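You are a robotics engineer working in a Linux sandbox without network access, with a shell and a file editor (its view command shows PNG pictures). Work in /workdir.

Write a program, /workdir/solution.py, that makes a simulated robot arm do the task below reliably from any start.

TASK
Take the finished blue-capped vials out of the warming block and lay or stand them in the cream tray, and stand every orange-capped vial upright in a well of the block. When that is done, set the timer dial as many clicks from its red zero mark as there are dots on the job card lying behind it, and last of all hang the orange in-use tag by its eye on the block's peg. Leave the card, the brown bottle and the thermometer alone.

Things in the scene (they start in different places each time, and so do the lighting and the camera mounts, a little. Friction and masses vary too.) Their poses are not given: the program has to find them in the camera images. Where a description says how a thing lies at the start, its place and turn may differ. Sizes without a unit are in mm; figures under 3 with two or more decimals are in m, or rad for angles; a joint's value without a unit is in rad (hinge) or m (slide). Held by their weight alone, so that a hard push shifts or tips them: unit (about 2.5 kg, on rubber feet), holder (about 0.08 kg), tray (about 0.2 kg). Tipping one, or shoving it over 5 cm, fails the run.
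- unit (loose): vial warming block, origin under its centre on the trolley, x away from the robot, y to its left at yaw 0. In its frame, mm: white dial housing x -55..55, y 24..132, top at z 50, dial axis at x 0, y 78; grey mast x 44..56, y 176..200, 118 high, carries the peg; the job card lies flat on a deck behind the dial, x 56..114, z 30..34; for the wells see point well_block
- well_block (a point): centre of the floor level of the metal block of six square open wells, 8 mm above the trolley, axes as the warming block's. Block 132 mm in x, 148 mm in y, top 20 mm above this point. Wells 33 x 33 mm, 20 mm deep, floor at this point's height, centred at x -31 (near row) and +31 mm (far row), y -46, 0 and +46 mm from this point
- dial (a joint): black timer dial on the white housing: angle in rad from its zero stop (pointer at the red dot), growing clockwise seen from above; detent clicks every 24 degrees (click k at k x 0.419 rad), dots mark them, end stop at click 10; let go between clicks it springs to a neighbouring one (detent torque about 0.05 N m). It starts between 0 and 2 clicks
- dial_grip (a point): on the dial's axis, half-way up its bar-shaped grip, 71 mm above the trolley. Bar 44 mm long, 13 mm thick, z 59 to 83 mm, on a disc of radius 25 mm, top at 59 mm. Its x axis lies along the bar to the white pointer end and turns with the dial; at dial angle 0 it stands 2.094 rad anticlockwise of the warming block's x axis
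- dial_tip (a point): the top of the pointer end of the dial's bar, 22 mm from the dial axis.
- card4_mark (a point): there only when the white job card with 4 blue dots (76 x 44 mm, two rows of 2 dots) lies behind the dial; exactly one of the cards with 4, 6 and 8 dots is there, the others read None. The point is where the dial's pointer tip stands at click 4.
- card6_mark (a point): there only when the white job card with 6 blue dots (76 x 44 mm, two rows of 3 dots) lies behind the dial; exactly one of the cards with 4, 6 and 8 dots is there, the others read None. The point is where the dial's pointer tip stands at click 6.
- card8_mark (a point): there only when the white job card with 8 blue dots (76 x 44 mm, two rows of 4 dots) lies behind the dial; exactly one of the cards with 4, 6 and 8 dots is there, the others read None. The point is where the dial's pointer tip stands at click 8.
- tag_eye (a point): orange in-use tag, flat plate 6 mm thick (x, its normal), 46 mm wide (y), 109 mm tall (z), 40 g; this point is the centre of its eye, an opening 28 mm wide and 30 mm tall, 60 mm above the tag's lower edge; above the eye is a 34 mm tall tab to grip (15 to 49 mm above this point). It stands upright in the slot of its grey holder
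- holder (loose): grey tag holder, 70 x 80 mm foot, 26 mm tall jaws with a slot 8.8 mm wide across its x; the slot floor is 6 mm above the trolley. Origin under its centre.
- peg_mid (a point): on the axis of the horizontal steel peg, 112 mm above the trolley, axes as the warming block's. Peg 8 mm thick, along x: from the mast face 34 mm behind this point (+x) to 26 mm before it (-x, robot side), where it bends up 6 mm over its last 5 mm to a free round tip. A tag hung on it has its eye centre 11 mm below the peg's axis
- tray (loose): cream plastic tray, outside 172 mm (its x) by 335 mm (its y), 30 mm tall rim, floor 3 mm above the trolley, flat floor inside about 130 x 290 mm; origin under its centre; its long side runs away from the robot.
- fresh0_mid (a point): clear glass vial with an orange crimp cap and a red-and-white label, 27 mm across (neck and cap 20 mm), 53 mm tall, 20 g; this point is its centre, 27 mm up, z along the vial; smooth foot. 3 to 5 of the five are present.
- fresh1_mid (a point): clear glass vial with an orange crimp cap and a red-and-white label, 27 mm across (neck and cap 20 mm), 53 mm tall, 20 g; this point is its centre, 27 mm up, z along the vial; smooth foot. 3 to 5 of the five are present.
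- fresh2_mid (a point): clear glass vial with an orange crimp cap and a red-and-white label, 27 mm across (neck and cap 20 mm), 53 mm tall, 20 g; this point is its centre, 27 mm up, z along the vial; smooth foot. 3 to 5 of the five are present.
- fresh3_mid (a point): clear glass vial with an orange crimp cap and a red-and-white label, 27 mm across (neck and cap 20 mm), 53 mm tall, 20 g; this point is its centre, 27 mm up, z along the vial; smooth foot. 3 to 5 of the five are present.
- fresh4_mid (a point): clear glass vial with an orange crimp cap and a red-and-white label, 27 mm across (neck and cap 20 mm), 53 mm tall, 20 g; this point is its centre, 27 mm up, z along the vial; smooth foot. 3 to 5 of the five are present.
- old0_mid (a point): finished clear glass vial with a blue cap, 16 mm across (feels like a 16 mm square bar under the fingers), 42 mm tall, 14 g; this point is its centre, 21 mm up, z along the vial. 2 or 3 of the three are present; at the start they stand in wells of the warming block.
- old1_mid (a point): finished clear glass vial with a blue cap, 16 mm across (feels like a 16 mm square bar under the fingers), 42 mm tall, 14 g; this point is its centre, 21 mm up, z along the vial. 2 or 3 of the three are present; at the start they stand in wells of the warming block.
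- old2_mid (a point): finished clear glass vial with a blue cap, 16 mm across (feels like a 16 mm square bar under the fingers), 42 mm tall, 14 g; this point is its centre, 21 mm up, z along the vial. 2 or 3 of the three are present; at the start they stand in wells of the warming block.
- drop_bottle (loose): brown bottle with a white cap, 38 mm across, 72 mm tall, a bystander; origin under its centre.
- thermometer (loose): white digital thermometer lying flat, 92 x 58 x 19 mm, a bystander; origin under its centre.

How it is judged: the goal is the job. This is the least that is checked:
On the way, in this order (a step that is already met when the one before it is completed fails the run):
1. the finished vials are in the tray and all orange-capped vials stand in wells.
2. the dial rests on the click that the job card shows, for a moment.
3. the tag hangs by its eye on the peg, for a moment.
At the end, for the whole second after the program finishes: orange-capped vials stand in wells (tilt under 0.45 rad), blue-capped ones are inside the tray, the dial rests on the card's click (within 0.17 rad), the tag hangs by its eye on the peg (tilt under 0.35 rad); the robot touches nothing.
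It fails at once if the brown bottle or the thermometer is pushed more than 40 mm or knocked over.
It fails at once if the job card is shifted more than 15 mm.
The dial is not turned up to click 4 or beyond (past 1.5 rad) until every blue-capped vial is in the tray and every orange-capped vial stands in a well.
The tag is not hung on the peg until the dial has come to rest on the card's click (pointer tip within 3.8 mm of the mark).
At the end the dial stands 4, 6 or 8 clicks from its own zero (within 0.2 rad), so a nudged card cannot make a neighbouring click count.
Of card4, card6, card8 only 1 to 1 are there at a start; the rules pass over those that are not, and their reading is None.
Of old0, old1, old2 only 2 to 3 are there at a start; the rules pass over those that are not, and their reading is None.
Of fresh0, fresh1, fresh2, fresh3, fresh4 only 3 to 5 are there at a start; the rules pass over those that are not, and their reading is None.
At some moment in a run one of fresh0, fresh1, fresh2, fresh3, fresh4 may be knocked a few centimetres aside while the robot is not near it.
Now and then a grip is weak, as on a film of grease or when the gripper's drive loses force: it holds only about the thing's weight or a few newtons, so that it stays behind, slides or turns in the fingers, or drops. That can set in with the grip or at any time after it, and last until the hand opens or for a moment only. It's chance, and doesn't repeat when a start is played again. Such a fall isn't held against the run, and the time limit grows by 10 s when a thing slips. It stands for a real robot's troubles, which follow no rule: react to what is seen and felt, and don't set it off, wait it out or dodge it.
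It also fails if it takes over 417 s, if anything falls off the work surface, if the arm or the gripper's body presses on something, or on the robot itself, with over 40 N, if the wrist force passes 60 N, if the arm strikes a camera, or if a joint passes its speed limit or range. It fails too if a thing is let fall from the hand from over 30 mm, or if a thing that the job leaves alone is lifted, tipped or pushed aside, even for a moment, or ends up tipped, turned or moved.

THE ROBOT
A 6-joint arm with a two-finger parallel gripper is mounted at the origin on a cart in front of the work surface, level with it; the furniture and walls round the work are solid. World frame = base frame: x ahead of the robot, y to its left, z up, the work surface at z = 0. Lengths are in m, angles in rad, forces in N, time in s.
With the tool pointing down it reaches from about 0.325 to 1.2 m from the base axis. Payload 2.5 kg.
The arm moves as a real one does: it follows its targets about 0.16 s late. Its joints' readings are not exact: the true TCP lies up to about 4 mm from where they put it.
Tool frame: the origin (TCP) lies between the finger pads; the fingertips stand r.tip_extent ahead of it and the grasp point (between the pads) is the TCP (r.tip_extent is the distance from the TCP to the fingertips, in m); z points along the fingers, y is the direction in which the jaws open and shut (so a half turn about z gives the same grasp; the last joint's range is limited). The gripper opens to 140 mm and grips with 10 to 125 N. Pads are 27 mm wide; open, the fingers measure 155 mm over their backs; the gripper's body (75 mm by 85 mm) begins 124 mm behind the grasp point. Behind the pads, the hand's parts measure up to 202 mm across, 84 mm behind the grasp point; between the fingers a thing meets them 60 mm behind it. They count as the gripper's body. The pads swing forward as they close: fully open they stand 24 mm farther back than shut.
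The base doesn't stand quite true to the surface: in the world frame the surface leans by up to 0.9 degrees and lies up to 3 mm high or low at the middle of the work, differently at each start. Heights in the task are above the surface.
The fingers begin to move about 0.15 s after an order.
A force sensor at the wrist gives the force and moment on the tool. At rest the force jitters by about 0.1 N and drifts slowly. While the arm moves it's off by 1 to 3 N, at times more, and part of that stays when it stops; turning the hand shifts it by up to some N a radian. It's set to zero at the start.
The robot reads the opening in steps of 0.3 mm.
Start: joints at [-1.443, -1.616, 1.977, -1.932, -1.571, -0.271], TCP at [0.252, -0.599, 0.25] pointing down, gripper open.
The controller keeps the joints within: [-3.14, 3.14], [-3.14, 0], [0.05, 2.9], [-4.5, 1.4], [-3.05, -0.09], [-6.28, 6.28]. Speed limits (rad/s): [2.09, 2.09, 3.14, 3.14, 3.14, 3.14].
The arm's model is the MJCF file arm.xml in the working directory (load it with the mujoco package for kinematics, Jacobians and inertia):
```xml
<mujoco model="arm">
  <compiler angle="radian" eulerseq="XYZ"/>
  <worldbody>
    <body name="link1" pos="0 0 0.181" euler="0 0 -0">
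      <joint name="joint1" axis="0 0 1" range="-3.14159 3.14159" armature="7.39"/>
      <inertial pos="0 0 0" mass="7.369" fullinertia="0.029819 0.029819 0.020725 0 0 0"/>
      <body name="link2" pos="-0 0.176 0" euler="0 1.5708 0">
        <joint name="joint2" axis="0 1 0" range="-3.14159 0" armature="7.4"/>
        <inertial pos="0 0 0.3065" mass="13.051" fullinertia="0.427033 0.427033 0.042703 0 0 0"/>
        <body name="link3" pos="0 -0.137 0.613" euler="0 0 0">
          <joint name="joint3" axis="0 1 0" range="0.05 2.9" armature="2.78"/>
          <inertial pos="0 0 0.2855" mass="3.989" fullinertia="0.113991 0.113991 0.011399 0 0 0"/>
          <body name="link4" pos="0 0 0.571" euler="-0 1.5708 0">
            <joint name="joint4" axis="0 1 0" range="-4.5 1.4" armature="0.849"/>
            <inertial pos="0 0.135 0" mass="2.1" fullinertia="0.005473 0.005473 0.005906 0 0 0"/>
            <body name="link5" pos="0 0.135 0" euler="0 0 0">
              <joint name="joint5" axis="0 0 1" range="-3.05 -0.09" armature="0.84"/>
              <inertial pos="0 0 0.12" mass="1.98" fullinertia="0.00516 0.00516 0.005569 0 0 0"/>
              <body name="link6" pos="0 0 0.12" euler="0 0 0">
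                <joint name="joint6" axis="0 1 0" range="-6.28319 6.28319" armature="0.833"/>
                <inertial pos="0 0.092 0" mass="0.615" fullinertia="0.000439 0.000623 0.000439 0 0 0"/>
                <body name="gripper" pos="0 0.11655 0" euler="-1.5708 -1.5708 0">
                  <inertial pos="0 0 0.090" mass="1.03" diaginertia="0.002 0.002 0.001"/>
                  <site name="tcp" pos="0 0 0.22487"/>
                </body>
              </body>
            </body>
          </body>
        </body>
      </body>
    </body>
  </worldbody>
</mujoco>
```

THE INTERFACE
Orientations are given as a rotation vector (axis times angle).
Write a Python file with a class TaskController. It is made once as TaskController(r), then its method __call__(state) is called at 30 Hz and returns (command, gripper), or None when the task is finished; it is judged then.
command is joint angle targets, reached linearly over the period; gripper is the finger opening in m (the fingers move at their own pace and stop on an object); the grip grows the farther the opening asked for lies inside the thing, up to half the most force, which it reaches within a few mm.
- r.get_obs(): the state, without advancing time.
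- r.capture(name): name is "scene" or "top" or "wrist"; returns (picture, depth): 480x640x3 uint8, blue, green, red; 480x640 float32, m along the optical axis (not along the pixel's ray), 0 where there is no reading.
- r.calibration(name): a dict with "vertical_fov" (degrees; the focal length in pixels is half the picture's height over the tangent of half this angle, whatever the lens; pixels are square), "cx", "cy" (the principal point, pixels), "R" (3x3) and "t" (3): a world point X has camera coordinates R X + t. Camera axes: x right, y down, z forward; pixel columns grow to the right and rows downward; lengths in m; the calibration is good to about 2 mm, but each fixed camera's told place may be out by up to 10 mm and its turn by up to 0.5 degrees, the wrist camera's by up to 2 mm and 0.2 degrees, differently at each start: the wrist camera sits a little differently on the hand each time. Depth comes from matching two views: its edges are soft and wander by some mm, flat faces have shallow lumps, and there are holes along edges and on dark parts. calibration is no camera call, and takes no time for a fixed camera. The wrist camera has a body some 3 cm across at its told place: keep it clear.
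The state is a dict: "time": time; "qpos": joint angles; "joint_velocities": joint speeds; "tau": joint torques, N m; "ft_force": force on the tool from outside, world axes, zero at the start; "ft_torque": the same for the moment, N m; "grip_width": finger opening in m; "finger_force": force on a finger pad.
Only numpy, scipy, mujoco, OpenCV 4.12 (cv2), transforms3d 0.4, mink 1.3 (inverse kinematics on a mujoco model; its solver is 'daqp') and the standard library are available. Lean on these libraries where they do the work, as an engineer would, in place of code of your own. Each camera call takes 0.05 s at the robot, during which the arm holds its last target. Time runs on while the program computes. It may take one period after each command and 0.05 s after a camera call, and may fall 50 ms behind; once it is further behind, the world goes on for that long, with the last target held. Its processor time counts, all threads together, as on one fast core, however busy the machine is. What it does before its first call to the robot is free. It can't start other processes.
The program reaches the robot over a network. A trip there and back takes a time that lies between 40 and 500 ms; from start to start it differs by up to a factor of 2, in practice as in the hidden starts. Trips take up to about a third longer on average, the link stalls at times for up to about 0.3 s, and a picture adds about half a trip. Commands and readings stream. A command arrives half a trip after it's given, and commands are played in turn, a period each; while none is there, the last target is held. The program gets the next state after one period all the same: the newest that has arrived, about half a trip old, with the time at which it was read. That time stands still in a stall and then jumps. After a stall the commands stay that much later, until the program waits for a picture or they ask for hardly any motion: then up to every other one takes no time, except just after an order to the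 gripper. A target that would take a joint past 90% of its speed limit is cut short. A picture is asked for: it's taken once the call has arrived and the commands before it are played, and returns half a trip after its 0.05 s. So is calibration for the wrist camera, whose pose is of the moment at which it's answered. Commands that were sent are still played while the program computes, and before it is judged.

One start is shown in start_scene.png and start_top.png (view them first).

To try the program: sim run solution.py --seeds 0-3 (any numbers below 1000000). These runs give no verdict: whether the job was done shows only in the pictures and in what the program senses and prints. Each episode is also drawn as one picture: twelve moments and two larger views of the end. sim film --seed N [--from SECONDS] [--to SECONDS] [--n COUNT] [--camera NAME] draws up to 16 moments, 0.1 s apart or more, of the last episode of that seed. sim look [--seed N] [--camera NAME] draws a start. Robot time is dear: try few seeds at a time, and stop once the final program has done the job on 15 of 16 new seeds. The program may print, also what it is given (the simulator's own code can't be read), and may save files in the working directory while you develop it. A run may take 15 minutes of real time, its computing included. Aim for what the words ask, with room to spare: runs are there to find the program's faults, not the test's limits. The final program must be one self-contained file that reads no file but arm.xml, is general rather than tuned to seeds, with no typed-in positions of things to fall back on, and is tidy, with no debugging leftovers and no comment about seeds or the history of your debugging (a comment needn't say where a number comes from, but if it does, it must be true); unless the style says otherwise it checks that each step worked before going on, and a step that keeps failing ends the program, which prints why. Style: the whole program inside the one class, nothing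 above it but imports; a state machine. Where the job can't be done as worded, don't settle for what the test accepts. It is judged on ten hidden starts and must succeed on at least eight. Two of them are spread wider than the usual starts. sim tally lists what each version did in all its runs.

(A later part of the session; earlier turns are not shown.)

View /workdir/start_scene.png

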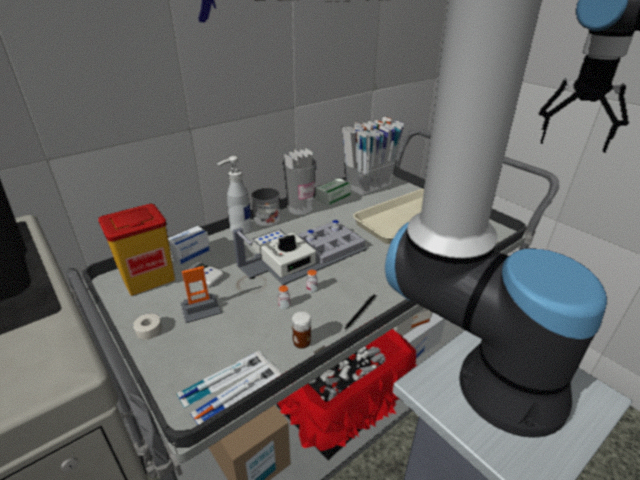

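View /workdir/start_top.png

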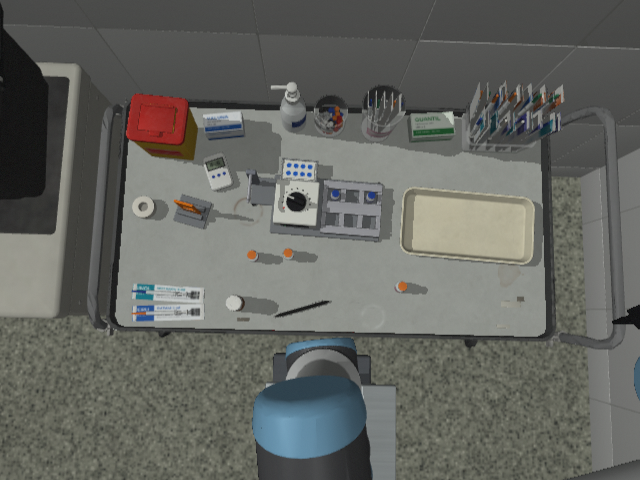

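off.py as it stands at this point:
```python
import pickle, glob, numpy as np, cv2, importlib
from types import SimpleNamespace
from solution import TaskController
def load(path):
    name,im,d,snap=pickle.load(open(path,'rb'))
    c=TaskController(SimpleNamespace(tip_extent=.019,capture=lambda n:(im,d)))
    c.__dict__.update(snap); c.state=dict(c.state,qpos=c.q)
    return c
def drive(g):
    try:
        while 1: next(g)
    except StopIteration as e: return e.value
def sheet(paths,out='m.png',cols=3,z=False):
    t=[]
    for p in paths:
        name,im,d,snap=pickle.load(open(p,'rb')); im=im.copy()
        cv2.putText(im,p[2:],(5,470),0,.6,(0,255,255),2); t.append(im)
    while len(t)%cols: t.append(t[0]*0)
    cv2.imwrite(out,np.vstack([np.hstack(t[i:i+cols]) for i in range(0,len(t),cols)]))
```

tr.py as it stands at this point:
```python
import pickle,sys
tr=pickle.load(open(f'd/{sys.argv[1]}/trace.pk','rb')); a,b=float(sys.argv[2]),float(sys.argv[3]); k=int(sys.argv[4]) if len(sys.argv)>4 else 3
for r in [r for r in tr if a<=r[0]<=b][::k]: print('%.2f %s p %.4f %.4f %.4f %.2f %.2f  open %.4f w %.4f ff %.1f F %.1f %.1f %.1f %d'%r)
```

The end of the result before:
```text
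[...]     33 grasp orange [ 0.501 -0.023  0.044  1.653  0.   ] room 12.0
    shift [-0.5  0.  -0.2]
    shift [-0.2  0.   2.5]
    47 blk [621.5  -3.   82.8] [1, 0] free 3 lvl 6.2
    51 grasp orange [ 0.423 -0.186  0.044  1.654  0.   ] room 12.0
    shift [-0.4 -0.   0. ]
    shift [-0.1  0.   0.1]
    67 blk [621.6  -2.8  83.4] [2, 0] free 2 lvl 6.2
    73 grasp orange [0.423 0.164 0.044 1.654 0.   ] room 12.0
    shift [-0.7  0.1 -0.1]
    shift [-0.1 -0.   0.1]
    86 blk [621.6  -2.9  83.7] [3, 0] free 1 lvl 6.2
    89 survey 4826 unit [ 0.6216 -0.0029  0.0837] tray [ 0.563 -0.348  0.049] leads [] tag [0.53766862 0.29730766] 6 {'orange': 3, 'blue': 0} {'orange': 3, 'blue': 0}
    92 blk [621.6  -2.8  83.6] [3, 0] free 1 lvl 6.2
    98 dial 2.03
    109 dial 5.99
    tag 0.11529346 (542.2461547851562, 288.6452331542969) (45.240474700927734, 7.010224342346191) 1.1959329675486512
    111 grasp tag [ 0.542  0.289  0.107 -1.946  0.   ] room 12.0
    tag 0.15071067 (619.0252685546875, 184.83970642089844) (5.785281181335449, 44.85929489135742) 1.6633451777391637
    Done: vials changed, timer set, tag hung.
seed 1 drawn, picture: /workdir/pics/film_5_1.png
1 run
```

```bash
cd /workdir; python -c "
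from off import *
fs=sorted(glob.glob('d/4826/*.pkl')); print(fs); sheet([fs[4],fs[10],fs[-1],fs[-2],fs[-3],fs[-4]])
c=load(fs[10]); v=drive(c.wrist_view())
m=cv2.inRange(v.hsv,(95,60,20),(135,255,255))
for b in c.blobs(m,100): print(len(b[0]),np.mean(b,1),np.percentile(v.hsv[b],[10,50,90],axis=0).tolist())
for b in c.blobs(c.colour_mask(v,'blue'),100):
  xy=c.on_plane(v,b,.05); print(len(b[0]),2*np.sqrt(np.linalg.eigvalsh(np.cov(xy.T))))
"; python tr.py 4826 37 43 4
```

View /workdir/m.png

```text
['d/4826/000_survey.pkl', 'd/4826/001_calibrate.pkl', 'd/4826/002_calibrate.pkl', 'd/4826/003_calibrate.pkl', 'd/4826/004_survey.pkl', 'd/4826/005_calibrate.pkl', 'd/4826/006_calibrate.pkl', 'd/4826/007_calibrate.pkl', 'd/4826/008_calibrate.pkl', 'd/4826/009_inspect_block.pkl', 'd/4826/010_approach.pkl', 'd/4826/011_pick.pkl', 'd/4826/012_put_in_well.pkl', 'd/4826/013_inspect_block.pkl', 'd/4826/014_approach.pkl', 'd/4826/015_pick.pkl', 'd/4826/016_put_in_well.pkl', 'd/4826/017_inspect_block.pkl', 'd/4826/018_approach.pkl', 'd/4826/019_approach.pkl', 'd/4826/020_pick.pkl', 'd/4826/021_put_in_well.pkl', 'd/4826/022_inspect_block.pkl', 'd/4826/023_survey.pkl', 'd/4826/024_inspect_block.pkl', 'd/4826/025_set_dial.pkl', 'd/4826/026_set_dial.pkl', 'd/4826/027_find_tag.pkl', 'd/4826/028_pick.pkl', 'd/4826/029_hang_tag.pkl', 'd/4826/030_find_tag.pkl']
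37.02 pick p 0.5006 -0.0230 0.0441 1.65 0.00  open 0.0230 w 0.0286 ff 0.2 F -2.1 4.2 0.5 0
37.15 pick p 0.5006 -0.0230 0.0441 1.65 0.00  open 0.0230 w 0.0246 ff 40.1 F -3.5 4.8 6.5 0
37.27 pick p 0.5006 -0.0230 0.0472 1.65 0.00  open 0.0230 w 0.0246 ff 40.1 F -3.6 4.8 6.5 1
37.42 pick p 0.5006 -0.0230 0.0579 1.65 0.00  open 0.0230 w 0.0246 ff 40.1 F -3.5 4.8 6.4 1
37.53 pick p 0.5006 -0.0230 0.0591 1.65 0.00  open 0.0230 w 0.0246 ff 39.7 F -2.0 4.2 -0.7 1
37.67 pick p 0.5006 -0.0230 0.0591 1.65 0.00  open 0.0230 w 0.0246 ff 39.7 F -1.9 4.7 -0.1 1
37.81 pick p 0.5006 -0.0230 0.0591 1.65 0.00  open 0.0230 w 0.0246 ff 39.8 F -2.2 4.4 0.5 1
37.94 pick p 0.5006 -0.0230 0.0591 1.65 0.00  open 0.0230 w 0.0246 ff 39.7 F -2.4 4.5 0.1 1
38.08 put_in_well p 0.5006 -0.0230 0.0589 1.65 0.00  open 0.0230 w 0.0246 ff 39.7 F -2.2 4.4 -0.3 1
38.52 put_in_well p 0.5006 -0.0230 0.0678 1.65 0.00  open 0.0230 w 0.0246 ff 39.7 F -2.1 4.3 -0.1 1
38.64 put_in_well p 0.5006 -0.0230 0.0738 1.65 0.00  open 0.0230 w 0.0246 ff 39.7 F -2.1 4.4 -0.3 1
38.80 put_in_well p 0.5034 -0.0310 0.0738 1.65 0.00  open 0.0230 w 0.0246 ff 39.7 F -1.6 4.0 -0.2 1
38.90 put_in_well p 0.5119 -0.0558 0.0738 1.65 0.00  open 0.0230 w 0.0273 ff 7.8 F -2.8 4.2 -0.9 1
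39.07 put_in_well p 0.5164 -0.0692 0.0738 1.65 0.00  open 0.0230 w 0.0246 ff 35.2 F -3.2 6.1 -0.4 1
39.20 put_in_well p 0.5165 -0.0693 0.0772 1.65 0.00  open 0.0230 w 0.0243 ff 36.2 F -3.3 5.9 -0.0 1
39.30 put_in_well p 0.5165 -0.0693 0.0886 1.65 0.00  open 0.0230 w 0.0243 ff 36.2 F -3.3 3.8 0.1 1
39.46 put_in_well p 0.5168 -0.0693 0.0898 1.65 0.00  open 0.0230 w 0.0243 ff 36.2 F -2.1 5.0 -1.0 1
39.60 put_in_well p 0.5234 -0.0688 0.0898 1.65 0.00  open 0.0230 w 0.0243 ff 36.2 F -2.0 4.3 -0.5 1
39.73 put_in_well p 0.5418 -0.0672 0.0898 1.65 0.00  open 0.0230 w 0.0243 ff 36.2 F -2.3 4.6 0.5 1
39.85 put_in_well p 0.5705 -0.0649 0.0898 1.65 0.00  open 0.0230 w 0.0243 ff 36.2 F -3.5 4.3 0.0 1
40.00 put_in_well p 0.6031 -0.0622 0.0898 1.65 0.00  open 0.0230 w 0.0243 ff 36.2 F -3.6 3.2 -1.2 1
40.13 put_in_well p 0.6317 -0.0598 0.0898 1.65 0.00  open 0.0230 w 0.0243 ff 36.2 F -3.9 4.9 -0.5 1
40.27 put_in_well p 0.6502 -0.0583 0.0898 1.65 0.00  open 0.0230 w 0.0243 ff 36.2 F -1.5 5.4 0.8 1
40.38 put_in_well p 0.6567 -0.0577 0.0898 1.65 0.00  open 0.0230 w 0.0243 ff 36.2 F -2.1 3.9 0.3 1
40.52 put_in_well p 0.6570 -0.0577 0.0898 1.65 0.00  open 0.0230 w 0.0243 ff 36.2 F -1.6 4.7 -1.7 1
40.66 put_in_well p 0.6570 -0.0577 0.0898 1.65 0.00  open 0.0230 w 0.0243 ff 36.2 F -1.5 2.9 -1.7 1
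40.79 put_in_well p 0.6570 -0.0577 0.0898 1.65 0.00  open 0.0230 w 0.0243 ff 36.2 F -1.2 4.9 0.0 1
40.92 put_in_well p 0.6570 -0.0577 0.0898 1.65 0.00  open 0.0230 w 0.0243 ff 36.2 F -2.1 4.5 0.3 1
41.36 put_in_well p 0.6570 -0.0577 0.0879 1.65 0.00  open 0.0230 w 0.0243 ff 36.2 F -2.2 4.2 0.1 1
41.46 put_in_well p 0.6570 -0.0575 0.0805 1.65 0.00  open 0.0230 w 0.0243 ff 36.2 F -2.2 4.2 0.2 1
41.64 put_in_well p 0.6570 -0.0575 0.0783 1.65 0.00  open 0.0230 w 0.0243 ff 36.2 F -2.3 4.2 -0.3 1
41.77 put_in_well p 0.6570 -0.0575 0.0783 1.65 0.00  open 0.0230 w 0.0243 ff 36.2 F -2.2 4.4 0.7 1
41.91 put_in_well p 0.6570 -0.0575 0.0783 1.65 0.00  open 0.0230 w 0.0243 ff 36.2 F -2.4 4.5 0.2 1
42.04 put_in_well p 0.6570 -0.0575 0.0783 1.65 0.00  open 0.0230 w 0.0243 ff 36.2 F -2.2 4.4 -0.1 1
42.17 put_in_well p 0.6570 -0.0575 0.0783 1.65 0.00  open 0.0230 w 0.0243 ff 36.2 F -2.2 4.2 0.2 1
42.31 put_in_well p 0.6570 -0.0575 0.0777 1.65 0.00  open 0.0230 w 0.0243 ff 36.2 F -2.0 4.2 0.2 1
42.44 put_in_well p 0.6570 -0.0575 0.0752 1.65 0.00  open 0.0230 w 0.0243 ff 36.2 F -2.3 4.2 0.2 1
42.57 put_in_well p 0.6570 -0.0575 0.0724 1.65 0.00  open 0.0230 w 0.0243 ff 36.2 F -2.2 4.5 0.4 1
42.70 put_in_well p 0.6570 -0.0575 0.0713 1.65 0.00  open 0.0230 w 0.0243 ff 36.2 F -1.9 4.3 0.2 1
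42.84 put_in_well p 0.6570 -0.0575 0.0713 1.65 0.00  open 0.0230 w 0.0243 ff 36.2 F -2.0 4.0 -0.0 1
42.98 put_in_well p 0.6570 -0.0575 0.0713 1.65 0.00  open 0.0230 w 0.0243 ff 36.5 F -2.4 3.8 3.5 1
```

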